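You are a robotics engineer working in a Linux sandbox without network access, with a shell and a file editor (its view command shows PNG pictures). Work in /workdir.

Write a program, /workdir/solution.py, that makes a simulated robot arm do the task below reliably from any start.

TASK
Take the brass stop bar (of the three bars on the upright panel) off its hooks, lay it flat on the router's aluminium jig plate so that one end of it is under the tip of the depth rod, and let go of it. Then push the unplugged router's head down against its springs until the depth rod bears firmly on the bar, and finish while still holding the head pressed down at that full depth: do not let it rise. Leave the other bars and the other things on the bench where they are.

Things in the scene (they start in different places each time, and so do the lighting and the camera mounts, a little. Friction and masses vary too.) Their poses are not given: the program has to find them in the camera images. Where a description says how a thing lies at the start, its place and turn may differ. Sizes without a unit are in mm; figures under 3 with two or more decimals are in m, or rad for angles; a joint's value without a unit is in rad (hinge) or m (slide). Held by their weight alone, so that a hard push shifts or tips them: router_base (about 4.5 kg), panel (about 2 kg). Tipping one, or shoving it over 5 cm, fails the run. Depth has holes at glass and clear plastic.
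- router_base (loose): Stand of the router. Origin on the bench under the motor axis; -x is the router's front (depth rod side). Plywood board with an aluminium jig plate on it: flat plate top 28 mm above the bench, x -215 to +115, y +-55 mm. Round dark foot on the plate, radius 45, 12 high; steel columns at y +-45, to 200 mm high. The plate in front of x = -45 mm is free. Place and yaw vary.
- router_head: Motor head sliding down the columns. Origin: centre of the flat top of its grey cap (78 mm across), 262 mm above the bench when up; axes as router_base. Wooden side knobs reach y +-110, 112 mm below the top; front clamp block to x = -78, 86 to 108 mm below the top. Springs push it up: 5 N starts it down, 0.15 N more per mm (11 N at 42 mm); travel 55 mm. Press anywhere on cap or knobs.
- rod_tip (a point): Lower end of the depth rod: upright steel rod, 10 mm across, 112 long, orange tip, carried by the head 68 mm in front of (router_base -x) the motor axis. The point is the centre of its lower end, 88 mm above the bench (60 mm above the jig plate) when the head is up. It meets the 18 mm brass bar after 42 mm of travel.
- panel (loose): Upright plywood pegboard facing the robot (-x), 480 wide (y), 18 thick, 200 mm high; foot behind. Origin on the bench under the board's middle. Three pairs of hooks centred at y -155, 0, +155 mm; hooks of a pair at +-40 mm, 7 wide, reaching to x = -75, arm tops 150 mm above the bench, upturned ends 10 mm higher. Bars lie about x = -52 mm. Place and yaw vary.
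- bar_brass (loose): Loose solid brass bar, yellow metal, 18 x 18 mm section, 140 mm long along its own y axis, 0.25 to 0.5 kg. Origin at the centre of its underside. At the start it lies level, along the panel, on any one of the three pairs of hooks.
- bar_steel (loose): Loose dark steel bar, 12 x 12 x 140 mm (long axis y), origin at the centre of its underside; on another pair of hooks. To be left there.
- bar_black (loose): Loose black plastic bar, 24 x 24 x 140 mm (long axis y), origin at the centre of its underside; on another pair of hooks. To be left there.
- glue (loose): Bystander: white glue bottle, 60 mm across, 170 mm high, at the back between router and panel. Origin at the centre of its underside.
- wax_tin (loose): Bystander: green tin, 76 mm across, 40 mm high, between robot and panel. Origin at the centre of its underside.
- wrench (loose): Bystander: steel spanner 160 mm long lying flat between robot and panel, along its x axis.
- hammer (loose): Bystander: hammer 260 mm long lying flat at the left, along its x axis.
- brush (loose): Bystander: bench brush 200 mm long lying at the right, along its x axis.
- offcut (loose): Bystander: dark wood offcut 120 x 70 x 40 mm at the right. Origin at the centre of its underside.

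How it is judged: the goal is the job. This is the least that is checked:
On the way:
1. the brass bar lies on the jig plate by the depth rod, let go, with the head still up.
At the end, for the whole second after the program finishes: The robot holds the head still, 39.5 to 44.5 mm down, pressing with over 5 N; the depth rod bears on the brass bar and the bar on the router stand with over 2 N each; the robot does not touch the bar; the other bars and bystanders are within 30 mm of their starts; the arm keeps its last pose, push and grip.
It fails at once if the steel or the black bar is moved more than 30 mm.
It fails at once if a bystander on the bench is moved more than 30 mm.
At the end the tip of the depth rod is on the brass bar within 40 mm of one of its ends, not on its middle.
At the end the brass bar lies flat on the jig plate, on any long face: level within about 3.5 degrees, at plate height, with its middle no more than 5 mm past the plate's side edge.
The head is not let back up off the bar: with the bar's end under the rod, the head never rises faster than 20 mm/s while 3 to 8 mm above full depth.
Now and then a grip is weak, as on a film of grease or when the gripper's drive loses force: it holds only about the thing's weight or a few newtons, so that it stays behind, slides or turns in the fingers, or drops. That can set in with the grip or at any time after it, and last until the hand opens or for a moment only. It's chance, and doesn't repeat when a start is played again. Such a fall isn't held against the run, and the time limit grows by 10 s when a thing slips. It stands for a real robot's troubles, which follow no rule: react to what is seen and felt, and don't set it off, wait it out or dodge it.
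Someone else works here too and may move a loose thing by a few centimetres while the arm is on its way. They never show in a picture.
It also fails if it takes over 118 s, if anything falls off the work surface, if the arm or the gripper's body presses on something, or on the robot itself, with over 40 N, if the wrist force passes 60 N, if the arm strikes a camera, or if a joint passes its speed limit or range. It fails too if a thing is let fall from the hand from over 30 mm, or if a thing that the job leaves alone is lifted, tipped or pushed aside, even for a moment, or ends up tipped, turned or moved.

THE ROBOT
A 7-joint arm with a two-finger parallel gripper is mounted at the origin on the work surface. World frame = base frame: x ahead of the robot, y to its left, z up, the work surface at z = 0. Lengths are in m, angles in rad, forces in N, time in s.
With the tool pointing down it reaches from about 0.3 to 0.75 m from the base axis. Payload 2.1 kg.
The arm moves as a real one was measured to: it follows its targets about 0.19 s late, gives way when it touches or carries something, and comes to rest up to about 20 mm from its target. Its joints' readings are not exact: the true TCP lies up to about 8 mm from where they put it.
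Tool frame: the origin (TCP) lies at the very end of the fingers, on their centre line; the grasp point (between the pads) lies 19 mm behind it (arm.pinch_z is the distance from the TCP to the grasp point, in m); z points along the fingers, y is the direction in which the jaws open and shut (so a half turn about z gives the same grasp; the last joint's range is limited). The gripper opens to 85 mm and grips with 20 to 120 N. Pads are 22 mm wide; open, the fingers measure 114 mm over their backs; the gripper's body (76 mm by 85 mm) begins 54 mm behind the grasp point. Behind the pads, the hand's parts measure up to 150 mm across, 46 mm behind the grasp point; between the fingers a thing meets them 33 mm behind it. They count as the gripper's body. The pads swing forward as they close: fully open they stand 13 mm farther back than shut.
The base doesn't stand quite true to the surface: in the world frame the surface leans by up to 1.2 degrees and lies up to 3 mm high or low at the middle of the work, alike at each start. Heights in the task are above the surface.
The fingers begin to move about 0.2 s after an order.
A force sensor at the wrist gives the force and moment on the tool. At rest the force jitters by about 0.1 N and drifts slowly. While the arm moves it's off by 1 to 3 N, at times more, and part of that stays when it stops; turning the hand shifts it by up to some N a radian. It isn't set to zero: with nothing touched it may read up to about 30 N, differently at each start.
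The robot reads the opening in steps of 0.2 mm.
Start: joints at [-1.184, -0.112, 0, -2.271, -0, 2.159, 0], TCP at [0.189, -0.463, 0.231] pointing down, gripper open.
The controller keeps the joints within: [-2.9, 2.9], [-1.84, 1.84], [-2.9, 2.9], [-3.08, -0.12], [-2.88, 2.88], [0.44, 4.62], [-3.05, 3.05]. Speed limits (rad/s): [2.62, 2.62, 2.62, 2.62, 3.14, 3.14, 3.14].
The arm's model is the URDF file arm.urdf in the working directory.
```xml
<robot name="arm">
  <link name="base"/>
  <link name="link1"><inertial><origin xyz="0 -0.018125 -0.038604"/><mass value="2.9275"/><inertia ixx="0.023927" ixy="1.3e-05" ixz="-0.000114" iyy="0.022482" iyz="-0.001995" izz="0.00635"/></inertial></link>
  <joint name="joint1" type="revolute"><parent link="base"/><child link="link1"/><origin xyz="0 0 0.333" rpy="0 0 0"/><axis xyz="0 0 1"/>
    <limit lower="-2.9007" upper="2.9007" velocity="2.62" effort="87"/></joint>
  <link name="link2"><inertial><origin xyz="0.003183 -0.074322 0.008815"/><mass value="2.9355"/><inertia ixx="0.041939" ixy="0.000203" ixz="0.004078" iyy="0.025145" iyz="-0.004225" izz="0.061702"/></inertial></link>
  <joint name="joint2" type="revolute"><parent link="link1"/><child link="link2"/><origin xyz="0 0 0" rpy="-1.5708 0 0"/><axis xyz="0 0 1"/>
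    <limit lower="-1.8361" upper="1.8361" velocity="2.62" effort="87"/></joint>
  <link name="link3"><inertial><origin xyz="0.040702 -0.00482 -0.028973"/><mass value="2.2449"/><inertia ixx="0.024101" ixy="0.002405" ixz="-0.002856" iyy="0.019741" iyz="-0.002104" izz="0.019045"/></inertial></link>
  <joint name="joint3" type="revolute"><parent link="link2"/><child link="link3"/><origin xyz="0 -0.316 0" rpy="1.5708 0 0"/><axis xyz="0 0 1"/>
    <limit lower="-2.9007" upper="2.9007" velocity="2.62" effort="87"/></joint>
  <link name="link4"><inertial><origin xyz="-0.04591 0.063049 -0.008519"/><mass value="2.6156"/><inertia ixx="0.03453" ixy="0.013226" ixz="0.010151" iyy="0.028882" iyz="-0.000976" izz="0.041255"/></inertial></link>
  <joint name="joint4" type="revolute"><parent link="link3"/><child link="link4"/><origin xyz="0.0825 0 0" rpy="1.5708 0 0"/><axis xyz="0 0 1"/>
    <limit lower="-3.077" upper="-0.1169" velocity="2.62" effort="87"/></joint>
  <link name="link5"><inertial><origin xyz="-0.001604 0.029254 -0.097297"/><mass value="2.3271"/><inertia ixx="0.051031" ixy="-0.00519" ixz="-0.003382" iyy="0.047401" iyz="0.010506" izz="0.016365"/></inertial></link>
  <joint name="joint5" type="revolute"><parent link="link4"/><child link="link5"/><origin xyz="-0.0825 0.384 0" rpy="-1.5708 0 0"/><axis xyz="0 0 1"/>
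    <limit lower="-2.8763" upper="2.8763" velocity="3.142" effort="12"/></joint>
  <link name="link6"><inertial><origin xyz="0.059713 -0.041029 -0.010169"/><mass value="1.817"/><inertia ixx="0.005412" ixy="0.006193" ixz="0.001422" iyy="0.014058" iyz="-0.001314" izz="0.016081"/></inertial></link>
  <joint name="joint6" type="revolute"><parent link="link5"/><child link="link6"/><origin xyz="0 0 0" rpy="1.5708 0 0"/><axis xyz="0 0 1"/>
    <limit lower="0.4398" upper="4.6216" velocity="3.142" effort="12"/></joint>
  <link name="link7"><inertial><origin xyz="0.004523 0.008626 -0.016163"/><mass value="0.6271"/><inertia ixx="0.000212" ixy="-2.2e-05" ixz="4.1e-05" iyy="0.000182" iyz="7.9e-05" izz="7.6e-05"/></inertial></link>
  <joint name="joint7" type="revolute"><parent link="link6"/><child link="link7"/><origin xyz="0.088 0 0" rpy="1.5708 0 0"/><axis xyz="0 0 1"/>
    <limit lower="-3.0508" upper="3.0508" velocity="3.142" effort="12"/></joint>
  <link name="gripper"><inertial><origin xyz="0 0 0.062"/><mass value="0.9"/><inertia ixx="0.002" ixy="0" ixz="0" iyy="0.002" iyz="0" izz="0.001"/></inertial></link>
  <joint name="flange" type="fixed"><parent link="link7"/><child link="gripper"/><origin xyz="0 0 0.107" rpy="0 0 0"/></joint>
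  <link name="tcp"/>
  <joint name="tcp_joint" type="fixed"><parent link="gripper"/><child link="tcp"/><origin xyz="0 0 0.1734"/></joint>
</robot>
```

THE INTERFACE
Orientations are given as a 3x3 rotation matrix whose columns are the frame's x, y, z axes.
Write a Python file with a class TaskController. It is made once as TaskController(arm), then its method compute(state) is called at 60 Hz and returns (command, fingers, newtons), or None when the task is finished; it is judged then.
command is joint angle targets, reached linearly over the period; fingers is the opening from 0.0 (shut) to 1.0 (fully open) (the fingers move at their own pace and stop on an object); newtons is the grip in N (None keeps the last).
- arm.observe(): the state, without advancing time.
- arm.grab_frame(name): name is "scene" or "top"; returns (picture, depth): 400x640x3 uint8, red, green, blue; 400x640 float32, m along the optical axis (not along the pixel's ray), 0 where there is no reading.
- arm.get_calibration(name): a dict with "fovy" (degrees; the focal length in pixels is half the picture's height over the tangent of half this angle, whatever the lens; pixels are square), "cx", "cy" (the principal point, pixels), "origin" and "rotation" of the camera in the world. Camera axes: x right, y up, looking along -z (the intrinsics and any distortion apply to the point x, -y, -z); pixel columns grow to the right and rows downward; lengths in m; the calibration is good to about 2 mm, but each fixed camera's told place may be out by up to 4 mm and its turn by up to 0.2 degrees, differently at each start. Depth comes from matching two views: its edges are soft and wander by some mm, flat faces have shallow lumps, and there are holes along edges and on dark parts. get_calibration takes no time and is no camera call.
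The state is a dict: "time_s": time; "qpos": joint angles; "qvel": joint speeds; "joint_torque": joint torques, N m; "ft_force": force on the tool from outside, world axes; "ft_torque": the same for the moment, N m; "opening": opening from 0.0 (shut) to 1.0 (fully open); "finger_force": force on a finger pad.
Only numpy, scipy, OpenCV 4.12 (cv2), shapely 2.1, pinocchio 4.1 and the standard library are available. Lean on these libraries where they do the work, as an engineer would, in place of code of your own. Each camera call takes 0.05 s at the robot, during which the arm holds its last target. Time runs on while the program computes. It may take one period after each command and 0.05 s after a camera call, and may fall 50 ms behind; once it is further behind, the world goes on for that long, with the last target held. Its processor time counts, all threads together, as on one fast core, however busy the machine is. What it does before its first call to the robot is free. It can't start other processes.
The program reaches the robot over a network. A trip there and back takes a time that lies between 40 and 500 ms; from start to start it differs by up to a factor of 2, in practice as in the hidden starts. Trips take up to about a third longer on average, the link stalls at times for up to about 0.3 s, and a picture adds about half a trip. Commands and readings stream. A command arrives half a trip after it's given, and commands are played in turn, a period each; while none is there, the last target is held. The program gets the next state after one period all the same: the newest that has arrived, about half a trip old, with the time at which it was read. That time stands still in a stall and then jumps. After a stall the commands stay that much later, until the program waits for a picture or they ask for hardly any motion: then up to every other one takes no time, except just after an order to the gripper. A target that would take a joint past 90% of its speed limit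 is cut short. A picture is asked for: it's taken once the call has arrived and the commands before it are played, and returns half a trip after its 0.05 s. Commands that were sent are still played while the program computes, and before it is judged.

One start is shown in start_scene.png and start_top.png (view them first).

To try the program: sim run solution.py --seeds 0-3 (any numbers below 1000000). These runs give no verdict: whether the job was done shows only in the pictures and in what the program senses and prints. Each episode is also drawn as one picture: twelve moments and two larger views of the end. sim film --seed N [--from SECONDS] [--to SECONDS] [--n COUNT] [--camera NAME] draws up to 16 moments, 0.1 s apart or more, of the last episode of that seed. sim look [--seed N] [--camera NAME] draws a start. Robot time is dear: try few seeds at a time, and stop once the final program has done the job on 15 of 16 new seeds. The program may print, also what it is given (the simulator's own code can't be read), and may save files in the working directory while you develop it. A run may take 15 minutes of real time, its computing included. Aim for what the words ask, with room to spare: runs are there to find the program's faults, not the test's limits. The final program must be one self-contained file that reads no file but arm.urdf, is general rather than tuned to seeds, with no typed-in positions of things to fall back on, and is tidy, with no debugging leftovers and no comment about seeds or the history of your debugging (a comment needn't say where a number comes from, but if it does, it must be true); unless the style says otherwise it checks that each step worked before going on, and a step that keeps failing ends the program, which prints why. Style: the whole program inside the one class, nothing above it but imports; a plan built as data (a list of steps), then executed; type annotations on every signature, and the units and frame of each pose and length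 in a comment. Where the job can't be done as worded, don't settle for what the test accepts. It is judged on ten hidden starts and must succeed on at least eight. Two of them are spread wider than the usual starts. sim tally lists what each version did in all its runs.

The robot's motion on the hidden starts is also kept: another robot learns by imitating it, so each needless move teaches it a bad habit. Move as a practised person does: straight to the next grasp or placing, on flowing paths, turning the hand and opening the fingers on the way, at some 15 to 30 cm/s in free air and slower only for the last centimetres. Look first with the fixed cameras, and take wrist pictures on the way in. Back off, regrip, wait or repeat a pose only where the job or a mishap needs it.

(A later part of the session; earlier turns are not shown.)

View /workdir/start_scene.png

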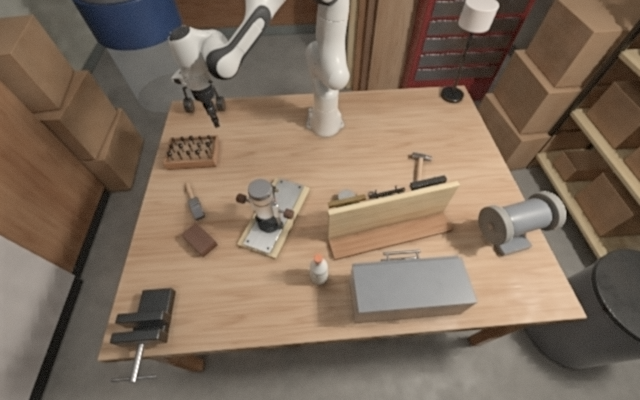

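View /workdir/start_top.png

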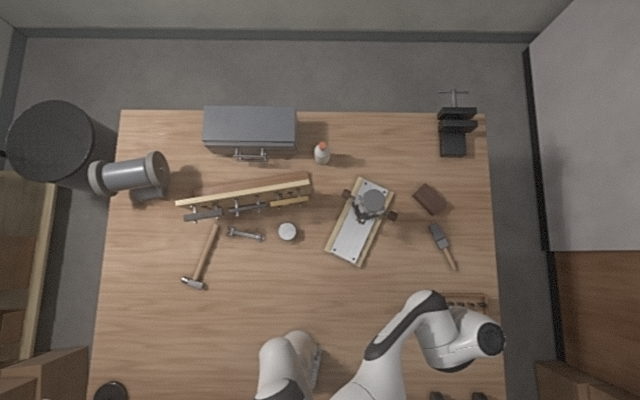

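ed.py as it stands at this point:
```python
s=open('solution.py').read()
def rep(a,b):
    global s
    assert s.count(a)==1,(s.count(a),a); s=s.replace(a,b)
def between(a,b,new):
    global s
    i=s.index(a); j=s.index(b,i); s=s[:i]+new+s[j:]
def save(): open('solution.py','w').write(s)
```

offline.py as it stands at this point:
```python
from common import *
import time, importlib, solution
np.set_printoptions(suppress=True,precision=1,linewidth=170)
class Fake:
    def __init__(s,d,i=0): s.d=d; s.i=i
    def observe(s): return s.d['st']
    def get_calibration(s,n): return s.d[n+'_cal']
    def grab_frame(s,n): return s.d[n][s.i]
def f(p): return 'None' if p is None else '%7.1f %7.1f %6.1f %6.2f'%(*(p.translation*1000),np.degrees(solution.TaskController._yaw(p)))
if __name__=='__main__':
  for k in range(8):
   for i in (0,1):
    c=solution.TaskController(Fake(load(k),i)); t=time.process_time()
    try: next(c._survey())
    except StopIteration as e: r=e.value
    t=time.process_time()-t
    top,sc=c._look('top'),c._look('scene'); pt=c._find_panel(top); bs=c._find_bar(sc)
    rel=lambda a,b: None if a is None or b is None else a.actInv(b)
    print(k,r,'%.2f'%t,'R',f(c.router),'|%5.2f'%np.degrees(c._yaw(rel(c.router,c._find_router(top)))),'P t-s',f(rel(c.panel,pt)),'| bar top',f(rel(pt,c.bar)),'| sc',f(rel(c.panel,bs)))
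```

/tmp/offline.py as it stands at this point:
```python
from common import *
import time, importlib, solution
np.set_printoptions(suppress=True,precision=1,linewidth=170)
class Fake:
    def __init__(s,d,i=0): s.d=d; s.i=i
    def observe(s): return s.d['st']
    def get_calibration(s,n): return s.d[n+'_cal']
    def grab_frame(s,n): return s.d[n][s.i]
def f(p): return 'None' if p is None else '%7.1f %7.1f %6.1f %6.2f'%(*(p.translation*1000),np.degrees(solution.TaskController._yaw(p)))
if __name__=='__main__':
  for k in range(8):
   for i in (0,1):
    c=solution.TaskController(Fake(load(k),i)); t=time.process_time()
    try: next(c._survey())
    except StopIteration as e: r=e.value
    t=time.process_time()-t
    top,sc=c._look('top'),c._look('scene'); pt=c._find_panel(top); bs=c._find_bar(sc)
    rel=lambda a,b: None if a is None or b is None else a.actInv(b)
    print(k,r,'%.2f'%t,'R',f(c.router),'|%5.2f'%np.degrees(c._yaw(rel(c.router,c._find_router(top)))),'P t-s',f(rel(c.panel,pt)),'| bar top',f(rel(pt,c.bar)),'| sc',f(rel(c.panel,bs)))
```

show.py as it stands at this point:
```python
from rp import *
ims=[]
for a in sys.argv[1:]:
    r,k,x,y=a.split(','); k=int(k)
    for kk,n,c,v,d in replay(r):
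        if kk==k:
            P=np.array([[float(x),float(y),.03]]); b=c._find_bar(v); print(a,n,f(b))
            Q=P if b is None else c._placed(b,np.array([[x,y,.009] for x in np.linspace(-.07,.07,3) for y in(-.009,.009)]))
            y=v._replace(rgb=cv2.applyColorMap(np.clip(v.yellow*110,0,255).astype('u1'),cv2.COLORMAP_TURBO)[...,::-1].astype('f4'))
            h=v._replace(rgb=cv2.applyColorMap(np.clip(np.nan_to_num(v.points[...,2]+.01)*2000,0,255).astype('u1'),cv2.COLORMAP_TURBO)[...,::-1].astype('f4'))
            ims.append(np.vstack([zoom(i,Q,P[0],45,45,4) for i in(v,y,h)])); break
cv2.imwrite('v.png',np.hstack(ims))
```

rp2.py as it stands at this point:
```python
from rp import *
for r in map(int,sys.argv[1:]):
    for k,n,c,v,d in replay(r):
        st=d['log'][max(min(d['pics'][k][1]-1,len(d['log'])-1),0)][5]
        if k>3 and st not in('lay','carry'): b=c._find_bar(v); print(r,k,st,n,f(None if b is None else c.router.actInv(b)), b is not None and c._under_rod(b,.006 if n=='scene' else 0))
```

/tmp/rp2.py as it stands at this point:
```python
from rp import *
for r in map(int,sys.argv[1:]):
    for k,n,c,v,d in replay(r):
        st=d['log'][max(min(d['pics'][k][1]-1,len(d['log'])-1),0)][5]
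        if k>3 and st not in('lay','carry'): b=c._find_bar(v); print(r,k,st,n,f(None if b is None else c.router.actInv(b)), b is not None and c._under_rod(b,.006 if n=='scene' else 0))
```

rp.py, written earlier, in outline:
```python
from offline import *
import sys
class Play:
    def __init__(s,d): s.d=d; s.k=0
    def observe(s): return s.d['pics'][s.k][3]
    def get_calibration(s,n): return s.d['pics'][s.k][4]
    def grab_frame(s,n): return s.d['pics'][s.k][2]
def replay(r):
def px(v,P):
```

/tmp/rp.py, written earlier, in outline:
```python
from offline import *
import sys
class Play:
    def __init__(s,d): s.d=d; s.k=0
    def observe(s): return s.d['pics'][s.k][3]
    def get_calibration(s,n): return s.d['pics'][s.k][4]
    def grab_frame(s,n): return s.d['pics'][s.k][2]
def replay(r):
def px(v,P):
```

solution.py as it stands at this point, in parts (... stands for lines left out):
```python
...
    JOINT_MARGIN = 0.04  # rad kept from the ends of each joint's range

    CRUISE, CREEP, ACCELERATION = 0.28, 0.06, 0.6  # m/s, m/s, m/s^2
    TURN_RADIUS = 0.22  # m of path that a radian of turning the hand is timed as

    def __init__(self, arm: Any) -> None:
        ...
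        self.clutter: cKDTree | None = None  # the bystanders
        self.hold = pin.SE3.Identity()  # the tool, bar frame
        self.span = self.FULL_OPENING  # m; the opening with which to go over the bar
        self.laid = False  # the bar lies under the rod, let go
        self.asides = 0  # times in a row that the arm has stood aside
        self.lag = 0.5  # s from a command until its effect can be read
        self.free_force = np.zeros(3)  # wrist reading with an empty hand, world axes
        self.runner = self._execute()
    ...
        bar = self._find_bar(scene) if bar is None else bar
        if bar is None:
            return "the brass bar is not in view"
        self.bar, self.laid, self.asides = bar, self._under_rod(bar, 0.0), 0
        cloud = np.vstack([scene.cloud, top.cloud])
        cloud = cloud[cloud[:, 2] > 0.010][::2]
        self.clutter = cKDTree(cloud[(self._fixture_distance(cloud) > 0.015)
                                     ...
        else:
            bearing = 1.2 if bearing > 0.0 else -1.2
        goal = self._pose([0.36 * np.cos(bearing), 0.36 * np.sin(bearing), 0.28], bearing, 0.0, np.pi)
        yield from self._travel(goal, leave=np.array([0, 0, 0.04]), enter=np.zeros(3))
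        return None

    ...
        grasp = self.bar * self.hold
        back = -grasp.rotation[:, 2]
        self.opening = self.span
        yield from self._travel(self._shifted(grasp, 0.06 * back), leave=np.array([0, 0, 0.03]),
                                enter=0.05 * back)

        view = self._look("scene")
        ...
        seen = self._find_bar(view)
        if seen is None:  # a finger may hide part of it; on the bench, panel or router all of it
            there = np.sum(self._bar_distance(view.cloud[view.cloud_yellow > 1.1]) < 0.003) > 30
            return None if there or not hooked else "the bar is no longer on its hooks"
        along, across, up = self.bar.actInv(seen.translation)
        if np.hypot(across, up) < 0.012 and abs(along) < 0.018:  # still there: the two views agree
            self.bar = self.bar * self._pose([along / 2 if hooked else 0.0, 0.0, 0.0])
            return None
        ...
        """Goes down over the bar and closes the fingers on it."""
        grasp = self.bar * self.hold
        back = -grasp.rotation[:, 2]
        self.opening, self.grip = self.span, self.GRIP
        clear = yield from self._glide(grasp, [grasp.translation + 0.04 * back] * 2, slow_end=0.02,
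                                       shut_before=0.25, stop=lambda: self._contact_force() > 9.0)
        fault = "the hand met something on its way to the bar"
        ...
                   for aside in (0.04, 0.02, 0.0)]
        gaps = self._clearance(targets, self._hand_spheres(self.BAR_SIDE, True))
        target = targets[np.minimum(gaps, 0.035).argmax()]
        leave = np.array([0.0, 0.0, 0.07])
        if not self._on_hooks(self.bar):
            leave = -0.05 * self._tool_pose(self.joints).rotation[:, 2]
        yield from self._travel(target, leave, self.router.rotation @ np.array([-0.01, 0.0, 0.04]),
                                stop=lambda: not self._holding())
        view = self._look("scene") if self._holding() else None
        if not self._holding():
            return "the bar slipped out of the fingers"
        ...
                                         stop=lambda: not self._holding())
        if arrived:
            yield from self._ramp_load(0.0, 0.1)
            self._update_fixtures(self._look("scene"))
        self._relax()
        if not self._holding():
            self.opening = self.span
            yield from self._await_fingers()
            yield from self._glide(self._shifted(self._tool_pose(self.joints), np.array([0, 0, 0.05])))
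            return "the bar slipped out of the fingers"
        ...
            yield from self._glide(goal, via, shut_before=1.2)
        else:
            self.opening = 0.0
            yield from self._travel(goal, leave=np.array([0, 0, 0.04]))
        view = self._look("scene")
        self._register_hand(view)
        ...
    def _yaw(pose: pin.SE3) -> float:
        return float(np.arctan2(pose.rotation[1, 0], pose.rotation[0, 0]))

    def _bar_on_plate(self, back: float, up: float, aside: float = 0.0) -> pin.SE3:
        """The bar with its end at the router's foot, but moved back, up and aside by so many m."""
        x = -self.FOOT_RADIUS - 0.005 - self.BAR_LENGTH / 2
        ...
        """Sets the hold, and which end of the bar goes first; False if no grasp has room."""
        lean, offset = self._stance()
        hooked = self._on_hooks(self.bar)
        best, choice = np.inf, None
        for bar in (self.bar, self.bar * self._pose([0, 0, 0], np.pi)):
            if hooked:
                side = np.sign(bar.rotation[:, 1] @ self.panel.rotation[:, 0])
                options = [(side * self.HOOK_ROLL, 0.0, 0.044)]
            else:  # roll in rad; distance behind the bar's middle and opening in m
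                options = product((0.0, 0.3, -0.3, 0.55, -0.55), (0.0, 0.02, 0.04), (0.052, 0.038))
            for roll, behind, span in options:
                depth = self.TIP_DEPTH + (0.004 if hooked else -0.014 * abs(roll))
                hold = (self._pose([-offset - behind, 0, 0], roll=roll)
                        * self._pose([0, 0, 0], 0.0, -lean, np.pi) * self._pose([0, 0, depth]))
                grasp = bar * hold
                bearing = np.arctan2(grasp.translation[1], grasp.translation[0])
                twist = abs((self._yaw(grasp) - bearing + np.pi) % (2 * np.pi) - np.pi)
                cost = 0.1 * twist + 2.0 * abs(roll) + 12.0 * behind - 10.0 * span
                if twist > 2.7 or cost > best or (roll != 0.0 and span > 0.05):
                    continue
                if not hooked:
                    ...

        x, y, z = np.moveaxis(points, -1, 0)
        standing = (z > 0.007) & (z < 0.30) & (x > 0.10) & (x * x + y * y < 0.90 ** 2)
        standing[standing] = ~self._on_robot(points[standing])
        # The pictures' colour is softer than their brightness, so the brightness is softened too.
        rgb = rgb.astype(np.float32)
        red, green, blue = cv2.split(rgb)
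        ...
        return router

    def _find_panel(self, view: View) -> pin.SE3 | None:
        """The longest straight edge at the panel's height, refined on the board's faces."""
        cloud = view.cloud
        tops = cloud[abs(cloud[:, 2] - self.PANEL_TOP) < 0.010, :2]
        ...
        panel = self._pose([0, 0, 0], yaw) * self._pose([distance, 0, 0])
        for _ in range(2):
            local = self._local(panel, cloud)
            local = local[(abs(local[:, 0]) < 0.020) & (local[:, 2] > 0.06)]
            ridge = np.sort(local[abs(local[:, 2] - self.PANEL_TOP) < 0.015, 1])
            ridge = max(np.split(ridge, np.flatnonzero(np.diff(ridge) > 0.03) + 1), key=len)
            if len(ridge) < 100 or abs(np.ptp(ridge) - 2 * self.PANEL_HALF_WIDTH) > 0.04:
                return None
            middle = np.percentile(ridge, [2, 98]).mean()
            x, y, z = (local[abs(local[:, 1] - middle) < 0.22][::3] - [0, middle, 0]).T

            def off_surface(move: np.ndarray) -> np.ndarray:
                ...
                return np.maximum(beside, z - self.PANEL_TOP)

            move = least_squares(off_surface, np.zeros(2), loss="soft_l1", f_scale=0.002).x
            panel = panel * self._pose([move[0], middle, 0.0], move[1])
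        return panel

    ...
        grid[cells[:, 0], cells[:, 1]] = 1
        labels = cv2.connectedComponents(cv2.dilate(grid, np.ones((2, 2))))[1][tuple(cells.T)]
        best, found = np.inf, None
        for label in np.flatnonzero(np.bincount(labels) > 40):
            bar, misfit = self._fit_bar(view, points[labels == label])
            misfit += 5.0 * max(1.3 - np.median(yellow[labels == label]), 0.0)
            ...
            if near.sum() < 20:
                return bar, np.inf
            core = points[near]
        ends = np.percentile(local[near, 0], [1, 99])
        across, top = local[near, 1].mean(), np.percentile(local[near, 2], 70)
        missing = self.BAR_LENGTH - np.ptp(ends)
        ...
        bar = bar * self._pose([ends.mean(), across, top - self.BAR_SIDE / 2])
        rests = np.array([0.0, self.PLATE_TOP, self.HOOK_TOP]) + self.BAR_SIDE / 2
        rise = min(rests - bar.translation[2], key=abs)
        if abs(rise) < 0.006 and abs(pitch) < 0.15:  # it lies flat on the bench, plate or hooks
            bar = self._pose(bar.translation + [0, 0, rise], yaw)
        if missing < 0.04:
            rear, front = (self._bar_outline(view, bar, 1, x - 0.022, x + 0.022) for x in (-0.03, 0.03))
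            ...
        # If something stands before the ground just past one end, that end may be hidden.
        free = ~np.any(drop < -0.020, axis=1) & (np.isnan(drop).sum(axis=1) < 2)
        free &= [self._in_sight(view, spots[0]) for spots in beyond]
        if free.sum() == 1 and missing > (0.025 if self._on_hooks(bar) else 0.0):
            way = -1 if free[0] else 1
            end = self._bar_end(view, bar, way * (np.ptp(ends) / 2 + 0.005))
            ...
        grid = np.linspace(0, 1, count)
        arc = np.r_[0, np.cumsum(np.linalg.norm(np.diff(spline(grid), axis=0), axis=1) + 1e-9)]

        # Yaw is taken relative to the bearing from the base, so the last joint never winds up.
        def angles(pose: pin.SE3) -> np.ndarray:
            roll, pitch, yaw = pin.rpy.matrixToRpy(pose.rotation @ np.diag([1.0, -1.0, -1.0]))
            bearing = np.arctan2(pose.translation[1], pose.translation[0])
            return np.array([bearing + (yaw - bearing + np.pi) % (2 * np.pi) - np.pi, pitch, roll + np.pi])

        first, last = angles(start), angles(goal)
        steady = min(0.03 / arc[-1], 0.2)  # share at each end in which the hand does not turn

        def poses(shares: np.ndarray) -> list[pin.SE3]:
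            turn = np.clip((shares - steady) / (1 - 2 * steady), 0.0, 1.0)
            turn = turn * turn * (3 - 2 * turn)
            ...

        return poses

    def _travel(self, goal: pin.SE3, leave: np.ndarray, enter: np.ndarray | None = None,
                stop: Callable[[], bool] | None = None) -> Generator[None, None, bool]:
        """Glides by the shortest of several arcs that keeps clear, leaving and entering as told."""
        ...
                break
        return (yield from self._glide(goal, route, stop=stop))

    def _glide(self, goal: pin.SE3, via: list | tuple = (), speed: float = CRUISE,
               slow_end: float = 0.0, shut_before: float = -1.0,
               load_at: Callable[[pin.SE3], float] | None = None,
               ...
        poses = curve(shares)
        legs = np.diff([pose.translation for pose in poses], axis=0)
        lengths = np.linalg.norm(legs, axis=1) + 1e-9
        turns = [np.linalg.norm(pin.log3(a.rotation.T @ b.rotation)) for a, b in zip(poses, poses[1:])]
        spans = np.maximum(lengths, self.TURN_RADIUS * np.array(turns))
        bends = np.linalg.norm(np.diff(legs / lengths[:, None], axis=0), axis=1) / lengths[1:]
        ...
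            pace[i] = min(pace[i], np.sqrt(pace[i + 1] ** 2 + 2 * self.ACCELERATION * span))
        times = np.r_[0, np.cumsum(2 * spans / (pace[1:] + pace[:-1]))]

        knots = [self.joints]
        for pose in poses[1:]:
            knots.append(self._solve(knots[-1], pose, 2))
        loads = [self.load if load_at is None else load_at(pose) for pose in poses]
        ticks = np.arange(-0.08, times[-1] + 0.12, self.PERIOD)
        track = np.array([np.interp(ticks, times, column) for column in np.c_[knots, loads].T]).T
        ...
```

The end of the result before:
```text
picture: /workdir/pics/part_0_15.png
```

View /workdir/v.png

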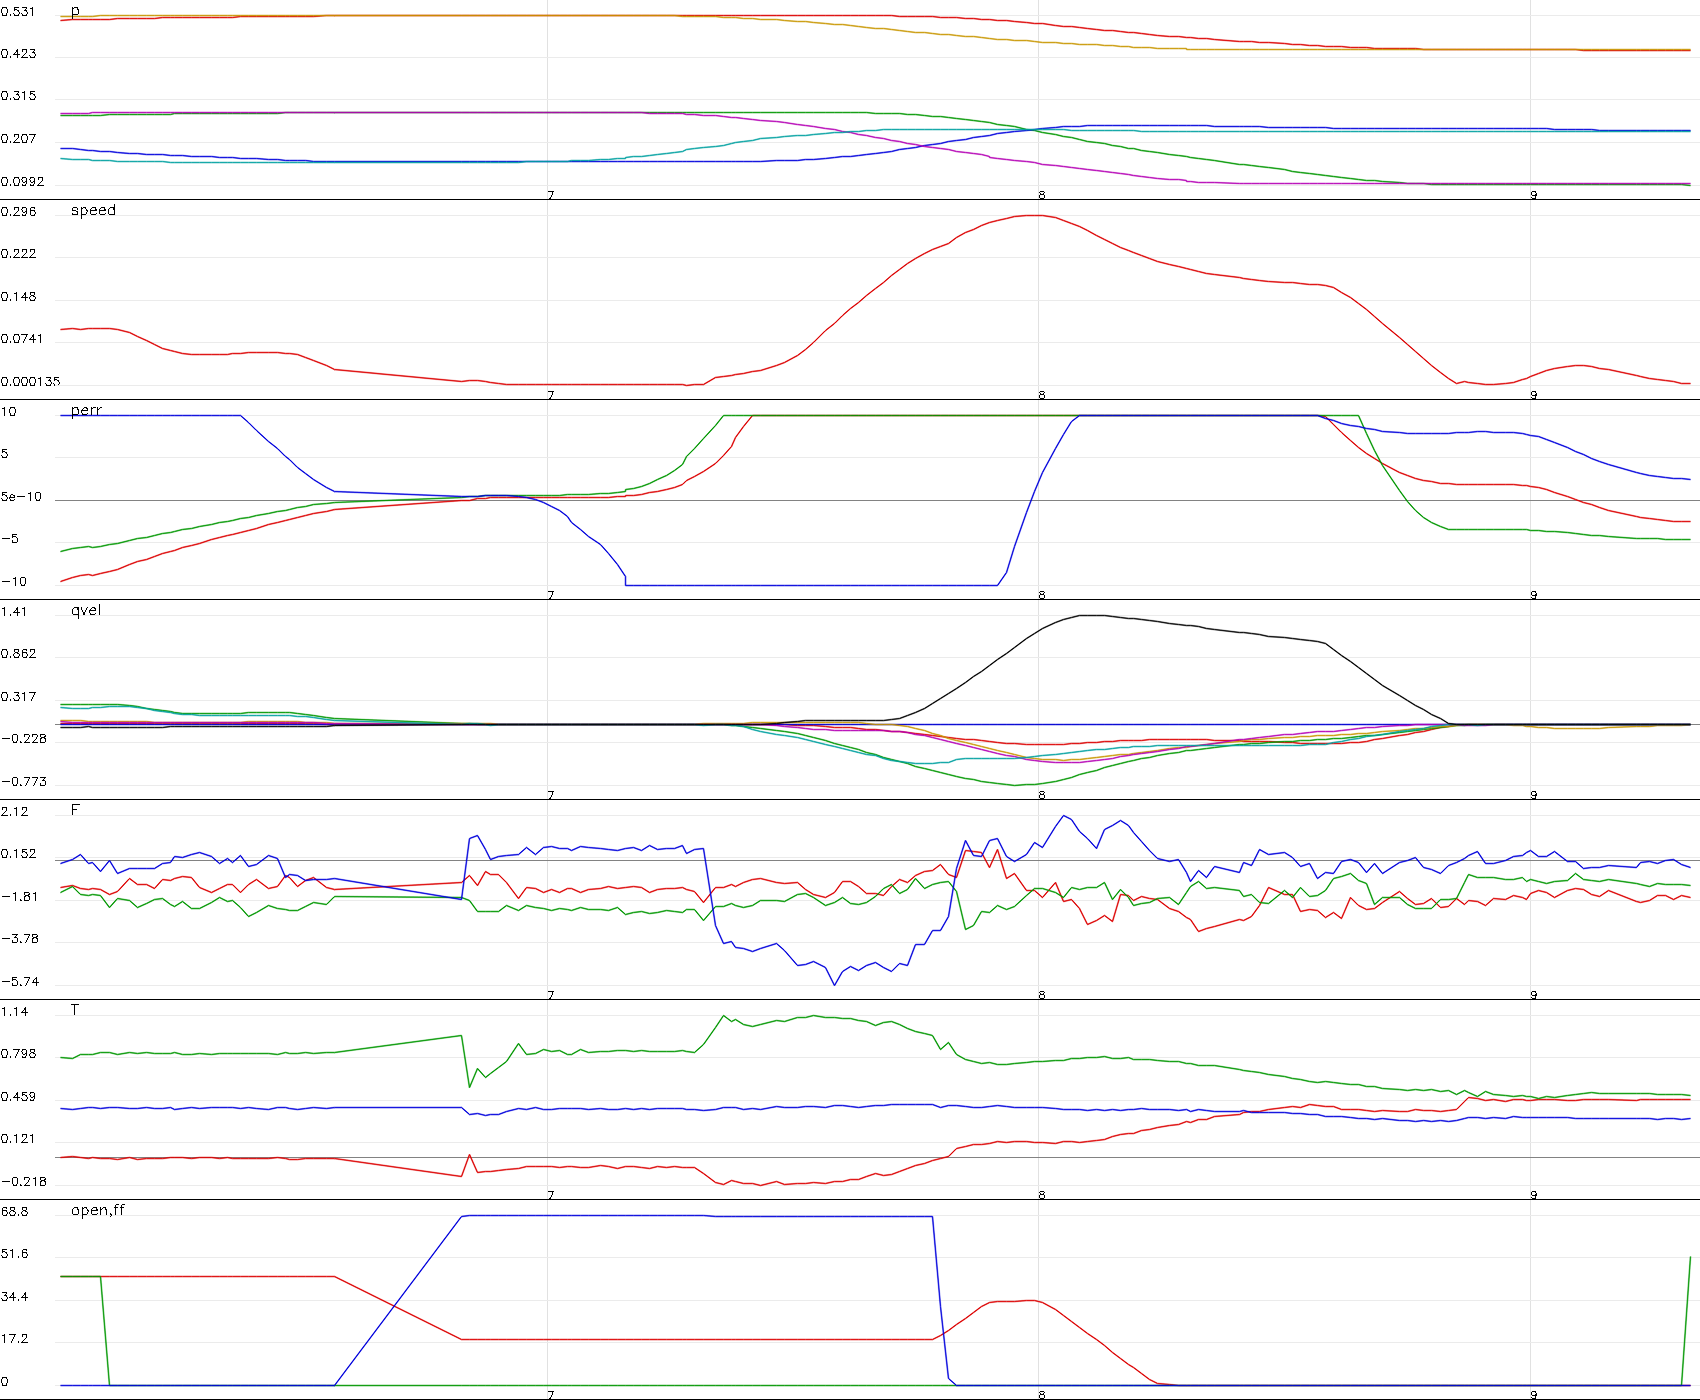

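View /workdir/pics/part_0_15.png

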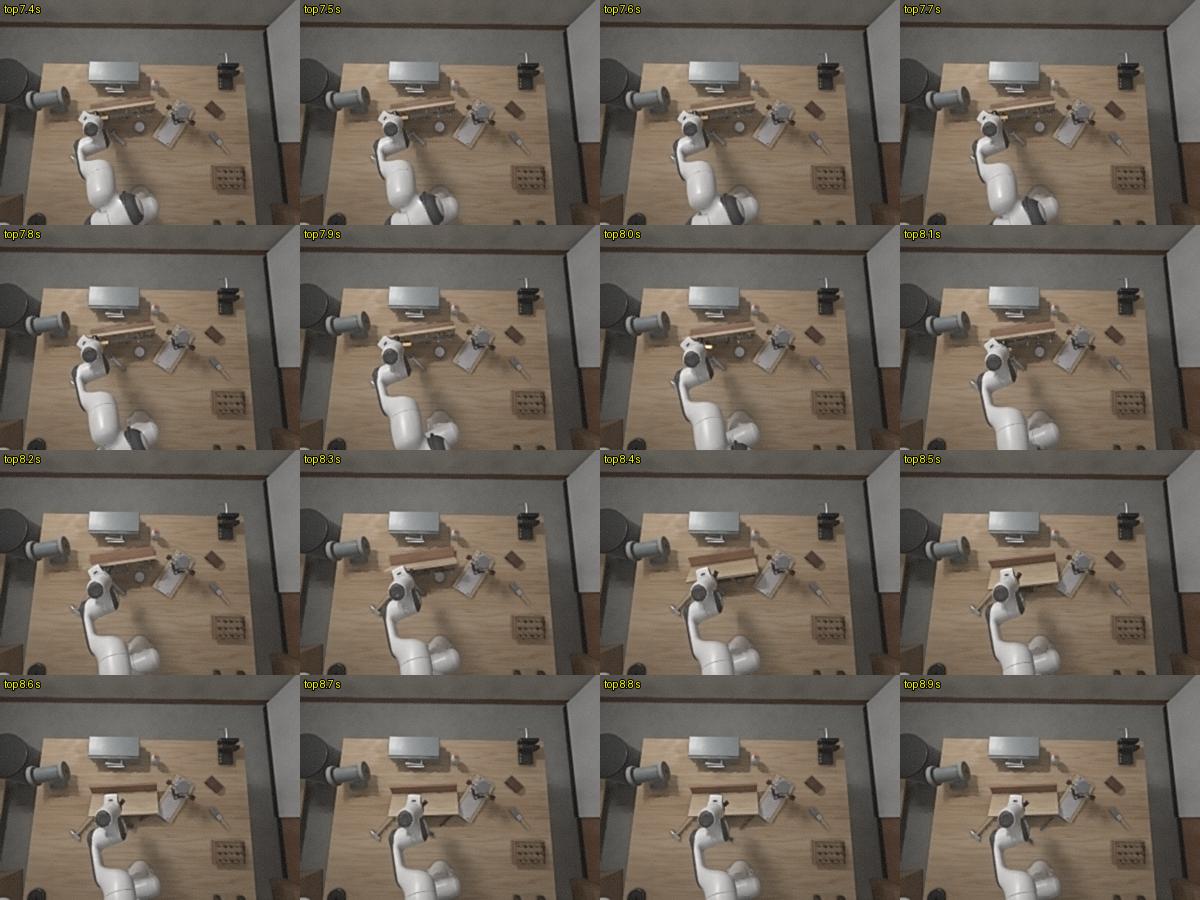

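```bash
cd /workdir; python3 - <<'E'
from ed import *
# panel
between('''            x, y, z = (local[abs(local[:, 1] - middle)''','''            panel = panel * self._pose([move[0], middle''','''            face = local[(abs(local[:, 1] - middle) < 0.22) & (local[:, 2] < self.PANEL_TOP - 0.02)][::3]
            if len(face) < 100:
                return None
            x, y = face[:, 0] - self.PANEL_HALF_THICKNESS, face[:, 1] - middle
            move = least_squares(lambda m: x - m[0] + m[1] * y, np.zeros(2), loss="soft_l1", f_scale=0.002).x
''')
rep('local = local[(abs(local[:, 0]) < 0.020) & (local[:, 2] > 0.06)]','local = local[(abs(local[:, 0] - 0.004) < 0.022) & (local[:, 2] > 0.05)]')
rep("refined on the board's faces.","refined on the board's back face.")
# bar finder
rep('''        standing[standing] = ~self._on_robot(points[standing])
''','''        # Beside a much taller thing depth is smeared, so low points there are left out.
        standing &= (z > 0.1) | (cv2.dilate(np.nan_to_num(z), np.ones((5, 5))) < z + 0.06)
        standing[standing] = ~self._on_robot(points[standing])
''')
between('''        for label in np.flatnonzero(np.bincount(labels)''','''        ends = np.percentile(local[near, 0]''','''        for label in np.flatnonzero(np.bincount(labels) > 25):
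            misfit = 5.0 * max(1.3 - np.median(yellow[labels == label]), 0.0)
            # Something may cross before the bar: yellow pieces in line with this one belong to it.
            x, y, z = self._local(self._strip(points[labels == label]), points).T
            in_line = (abs(x) < 0.13) & (abs(y) < 0.012) & (abs(z) < 0.012) & (yellow > 1.15)
            bar, shape_misfit = self._fit_bar(view, points[(labels == label) | in_line])
            if misfit + shape_misfit < min(best, 2.5):
                best, found = misfit + shape_misfit, bar
        return found

    def _strip(self, points: np.ndarray) -> pin.SE3:
        """A frame in the middle of a strip of points, x along it, level unless it plainly slopes."""
        core = points
        for _ in range(3):
            centre = core.mean(axis=0)
            axis = np.linalg.svd(core - centre, full_matrices=False)[2][0]
            rise = abs(axis[2]) * np.ptp((core - centre) @ axis)
            strip = self._pose(centre, np.arctan2(axis[1], axis[0]), -np.arcsin(axis[2]) * (rise > 0.009))
            _, y, z = self._local(strip, points).T
            near = (abs(y) < 0.014) & (z > np.percentile(z, 75) - 0.008)
            core = points[near] if near.sum() > 10 else core
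        return strip

    def _fit_bar(self, view: View, points: np.ndarray) -> tuple[pin.SE3, float]:
        """The bar's pose from points on it, and a misfit that is under 1 for a good match."""
        bar = self._strip(points)
        local = self._local(bar, points)
        near = (abs(local[:, 1]) < 0.014) & (local[:, 2] > np.percentile(local[:, 2], 75) - 0.008)
        if near.sum() < 25:
            return bar, np.inf
''')
rep('''        if abs(rise) < 0.006 and abs(pitch) < 0.15:  # it lies flat on the bench, plate or hooks
            bar = self._pose(bar.translation + [0, 0, rise], yaw)''','''        if abs(rise) < 0.006 and abs(bar.rotation[2, 0]) < 0.15:  # flat on the bench, plate or hooks
            bar = self._pose(bar.translation + [0, 0, rise], self._yaw(bar))''')
rep('''        if free.sum() == 1 and missing > (0.025 if self._on_hooks(bar) else 0.0):''','''        if free.sum() == 1 and missing > (0.025 if self._on_hooks(bar) else 0.0):''')
# freshness
rep('''        self.laid = False  # the bar lies under the rod, let go
''','''        self.laid = False  # the bar lies under the rod, let go
        self.untouched = True  # the hand has not been at the bar since it was last seen
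''')
rep('''        self.bar, self.laid, self.asides = bar, self._under_rod(bar, 0.0), 0
''','''        self.bar, self.laid, self.untouched, self.asides = bar, self._under_rod(bar, 0.0), True, 0
''')
rep('''            return None if there or not hooked else "the bar is no longer on its hooks"''','''            return None if there or (self.untouched and not hooked) else "the bar is not where it was"''')
rep('''        if np.hypot(across, up) < 0.012 and abs(along) < 0.018:''','''        if self.untouched and np.hypot(across, up) < 0.012 and abs(along) < 0.018:''')
rep('''        self.opening, self.grip = self.span, self.GRIP
''','''        self.opening, self.grip, self.untouched = self.span, self.GRIP, False
''')
rep('''            self._update_fixtures(self._look("scene"))
        self._relax()
''','''            self._update_fixtures(self._look("scene"))
        else:
            yield from self._settle(load=0.0)
        self._relax()
''')
# grasp choice
between('''                bearing = np.arctan2(grasp.translation[1]''','''                if twist > 2.7''','''                yaw = self._unwound_yaw(grasp)
                twist = abs(yaw - np.arctan2(grasp.translation[1], grasp.translation[0]))
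                turning = abs(yaw - present_yaw) + abs(yaw - self._yaw(self.router))
                cost = 0.05 * turning + 2.0 * abs(roll) + 12.0 * behind - 10.0 * span
''')
rep('''        best, choice = np.inf, None
''','''        present_yaw = self._unwound_yaw(self._tool_pose(self.joints))
        best, choice = np.inf, None
''')
rep('twist > 2.7 or','twist > 2.75 or')
rep('(0.0, 0.02, 0.04), (0.052','(0.0, 0.025, 0.048), (0.052')
rep('(0.004 if hooked else -0.014 * abs(roll))','(0.004 if hooked else -0.0015 - 0.011 * abs(roll))')
rep('''    def _bar_on_plate(''','''    def _unwound_yaw(self, tool: pin.SE3) -> float:
        """The tool's yaw within half a turn of its bearing from the base, as the last joint needs."""
        bearing = np.arctan2(tool.translation[1], tool.translation[0])
        return float(bearing + (self._yaw(tool) - bearing + np.pi) % (2 * np.pi) - np.pi)

    def _bar_on_plate(''')
between('''        # Yaw is taken relative to the bearing''','''        def poses(shares''','''        def angles(pose: pin.SE3) -> np.ndarray:
            roll, pitch, _ = pin.rpy.matrixToRpy(pose.rotation @ np.diag([1.0, -1.0, -1.0]))
            return np.array([self._unwound_yaw(pose), pitch, roll + np.pi])

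        first, last = angles(start), angles(goal)
        steady = min(0.05 / arc[-1], 0.2)  # share at each end in which the hand does not turn

''')
# travel
between('    def _travel(','    def _glide(','''    def _travel(self, goal: pin.SE3, leave: list, enter: Any, margin: float = 0.045,
                stop: Callable[[], bool] | None = None) -> Generator[None, None, bool]:
        """Glides by the flattest of several arcs that keeps margin m clear of things.

        It sets out through the offsets in leave and comes in from the offset enter (m, bench axes).
        """
        start = self._tool_pose(self.joints).translation
        distance = np.linalg.norm(goal.translation - start)
        if distance < 0.04:
            return (yield from self._glide(goal, stop=stop))
        spheres = self._hand_spheres(max(self._width(), self.opening), self._holding())
        way_out = [start + offset for offset in leave]
        last = goal.translation + enter
        middle = (way_out[-1] + last) / 2
        outward = np.r_[middle[:2], 0.0] / np.hypot(*middle[:2])
        best = np.inf
        for rise, inward in ((0, 0), (0, 0.06), (0, 0.14), (0.04, 0), (0.04, 0.14), (0.09, 0),
                             (0.09, 0.14), (0.16, 0), (0.16, 0.14), (0.26, 0)):
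            top = max(middle @ outward - inward, 0.32) * outward + [0, 0, middle[2] + rise]
            via = [*way_out[:-1], way_out[-1] + [0, 0, 0.5 * rise], top, last + [0, 0, 0.5 * rise]]
            if distance < 0.12 and rise + inward == 0:
                del via[-2]
            poses = self._curve(goal, via, 60)(np.linspace(0, 1, 30))
            points = np.array([pose.translation for pose in poses])
            gaps = self._clearance(poses, spheres)
            wanted = np.minimum(gaps[0] + 0.4 * np.linalg.norm(points - start, axis=1),
                                gaps[-1] + 0.4 * np.linalg.norm(points - goal.translation, axis=1)) - 0.008
            # Wide berths are welcome, but only tight ones are worth a climb.
            tight, wide = (max((np.minimum(wanted, room) - gaps).max(), 0.0) for room in (0.035, margin))
            cost = 10.0 * tight + wide + 0.5 * rise + 0.03 * inward
            if cost < best:
                best, route = cost, via
            if wide == 0.0:
                break
        return (yield from self._glide(goal, route, stop=stop))

''')
rep('self._travel(goal, leave=np.array([0, 0, 0.04]), enter=np.zeros(3))','self._travel(goal, [[0, 0, 0.04]], np.zeros(3))')
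rep('''self._shifted(grasp, 0.06 * back), leave=np.array([0, 0, 0.03]),
                                enter=0.05 * back)''','''self._shifted(grasp, 0.06 * back), [[0, 0, 0.03]], 0.05 * back)''')
rep('self._travel(goal, leave=np.array([0, 0, 0.04]))','self._travel(goal, [[0, 0, 0.04]], [0, 0, 0.03])')
between('''        leave = np.array([0.0, 0.0, 0.07])''','''        view = self._look("scene") if''','''        # The panel tips forward easily: the bar goes just over the hooks' ends, then straight out.
        out, up = -self.panel.rotation[:, 0], np.array([0.0, 0.0, 1.0])
        if self._on_hooks(self.bar):
            leave = [0.025 * up, 0.026 * up + 0.03 * out, 0.026 * up + 0.10 * out]
        else:
            leave = [-0.05 * self._tool_pose(self.joints).rotation[:, 2]]
            if self._box_distance(self.panel, self.PANEL_BOXES, self.bar.translation[None])[0] < 0.12:
                leave.append(0.07 * up + 0.10 * out)
        yield from self._travel(target, leave, self.router.rotation @ np.array([-0.015, 0.0, 0.025]),
                                margin=0.08, stop=lambda: not self._holding())
''')
between('''        turns = [np.linalg.norm(pin.log3''','''        bends =''','''        knots = [self.joints]
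        for pose in poses[1:]:
            knots.append(self._solve(knots[-1], pose, 2))
        spans = np.maximum(lengths, self.TURN_RADIUS * abs(np.diff(knots, axis=0)).max(axis=1))
''')
rep('''        knots = [self.joints]
        for pose in poses[1:]:
            knots.append(self._solve(knots[-1], pose, 2))
        loads''','''        loads''')
rep('TURN_RADIUS = 0.22  # m of path that a radian of turning the hand is timed as','TURN_RADIUS = 0.21  # m of path that a radian of the busiest joint is timed as')
save()
E
python3 offline.py | cut -c 1-10,50-; python3 show.py 19,6,.55,-.06 19,4,.55,-.06 16,8,.5,-.05 16,6,.5,-.05 17,4,.42,-.08; python3 rp2.py 2 3 5 6 8 9 21
python3 - <<'E'
from rp import *
for k,n,c,v,d in replay(17):
    if n=='scene': print(f(c.panel))
L=pickle.load(open('data/r19.pkl','rb'))['log']; v=np.array([l[0]['qvel'] for l in L]); i=abs(v).max(1).argmax(); print(L[i][0]['time_s'],L[i][5],v[i],L[i][0]['qpos'])
E
```

View /workdir/v.png

```text
0 None 0.15 P t-s   -13.4     4.8    0.0  -0.13 | bar top   -31.6    -2.0  159.0  89.92 | sc   -48.4    -1.1  159.0 -89.01
0 None 0.17 P t-s   -13.2     1.5    0.0  -0.06 | bar top   -31.0    -1.5  159.0  90.32 | sc   -47.5    -5.2  159.0 -88.85
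1 None 0.13 P t-s None | bar top None | sc   -45.7   151.1  159.0  90.07
1 None 0.11 P t-s None | bar top None | sc   -45.2   152.5  159.0  89.95
2 None 0.17 P t-s None | bar top None | sc   -49.7   156.0  159.0  89.47
2 None 0.18 P t-s None | bar top None | sc   -50.0   157.2  159.0  89.39
3 None 0.17 P t-s None | bar top None | sc   -44.6   150.5  159.0  90.89
3 None 0.18 P t-s None | bar top None | sc   -44.5   154.4  159.0  90.96
4 None 0.16 P t-s None | bar top None | sc   -44.4  -158.1  159.0  89.40
4 None 0.10 P t-s None | bar top None | sc   -44.8  -157.5  159.0  89.59
5 None 0.18 P t-s   -14.2    -3.8    0.0  -0.16 | bar top   -33.1     7.8  159.0  90.19 | sc   -49.3    10.6  159.0 -91.36
5 None 0.11 P t-s   -14.9    -4.0    0.0  -0.60 | bar top   -32.6     8.5  159.0  89.96 | sc   -49.3    10.5  159.0 -90.90
6 None 0.11 P t-s   -15.7     0.2    0.0   0.06 | bar top   -33.4   155.7  159.0  91.16 | sc   -50.5   157.5  159.0 -89.24
6 None 0.16 P t-s   -16.4     0.0    0.0   0.25 | bar top   -32.5   149.8  159.0  89.29 | sc   -50.7   155.2  159.0 -89.04
7 None 0.11 P t-s   -17.1    -6.1    0.0   0.38 | bar top   -31.1   160.9  159.0 -90.46 | sc   -50.0   152.0  159.0  89.36
7 None 0.11 P t-s   -17.4    -7.3    0.0  -0.03 | bar top   -31.7   160.6  159.0 -91.03 | sc   -49.9   156.2  159.0  89.59
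19,6,.55,-.06 top   560.4   -52.1   15.9 -127.74
19,4,.55,-.06 top   558.8   -53.2    9.0 -126.40
16,8,.5,-.05 top None
16,6,.5,-.05 top None
17,4,.42,-.08 top   423.3   -82.8    9.0 177.41
2 4 go to cap scene  -139.0     1.8   37.0   0.91 False
3 4 go to cap scene  -118.4     2.5   37.0   0.16 True
5 5 go to cap scene  -116.4     1.8   37.0  -1.14 True
6 5 go to cap scene  -116.4     0.8   37.0   1.55 True
6 6 survey scene  -117.7     0.4   37.0   0.77 True
6 7 survey top  -116.9    -1.1   37.0 -178.90 True
6 8 go to cap scene  -116.5     1.0   37.0   1.27 True
8 5 go to cap scene  -117.2     8.1   37.0   1.89 True
8 6 survey scene  -117.9     7.6   37.0   1.57 True
8 7 survey top  -116.4     5.6   37.0 -177.95 False
8 8 go to cap scene  -117.2     8.4   37.0   2.44 True
8 9 survey scene  -117.0     7.7   37.0   2.11 True
8 10 survey top  -119.0     5.3   37.0 -178.66 False
8 11 reach scene  -130.3     7.4   37.0   1.96 True
8 14 go to cap scene  -114.6     4.9   37.0   1.41 True
9 4 survey scene  -162.9     0.5   37.0   1.77 False
9 5 survey top  -160.2     1.6   37.0 -178.62 False
9 6 reach scene  -153.6     0.4   37.0   1.00 False
9 9 go to cap scene  -120.6     0.5   37.0   1.02 True
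9 10 survey scene  -119.5     0.7   37.0   1.57 True
9 11 survey top  -119.5     0.1   37.0 179.02 True
9 12 reach scene None False
9 15 go to cap scene  -110.8     0.3   37.0  -0.47 True
9 16 survey scene  -110.2     2.4   37.0   0.06 True
9 17 survey top  -111.6     1.2   37.0 179.79 True
9 18 go to cap scene  -112.7    -0.1   37.0  -1.67 True
21 4 survey scene  -169.3    32.5   37.0  11.89 False
21 5 survey top None False
21 6 reach scene  -168.1    36.8   37.0  10.45 False
21 9 go to cap scene  -115.9     0.5   37.0   0.47 True
  639.0   163.8    0.0  -0.83
  639.0   165.5    0.0  -0.57
  638.6   165.0    0.0  -0.77
  638.8   165.2    0.0  -0.70
  639.1   165.5    0.0  -0.89
  639.0   165.1    0.0  -0.74
  638.8   163.7    0.0  -0.60
16.0417 reach [-0.3  1.  -0.   0.7  1.9 -0.4 -2.5] [-0.2 -0.1  0.  -2.7  1.6  2.7 -2.3]
```

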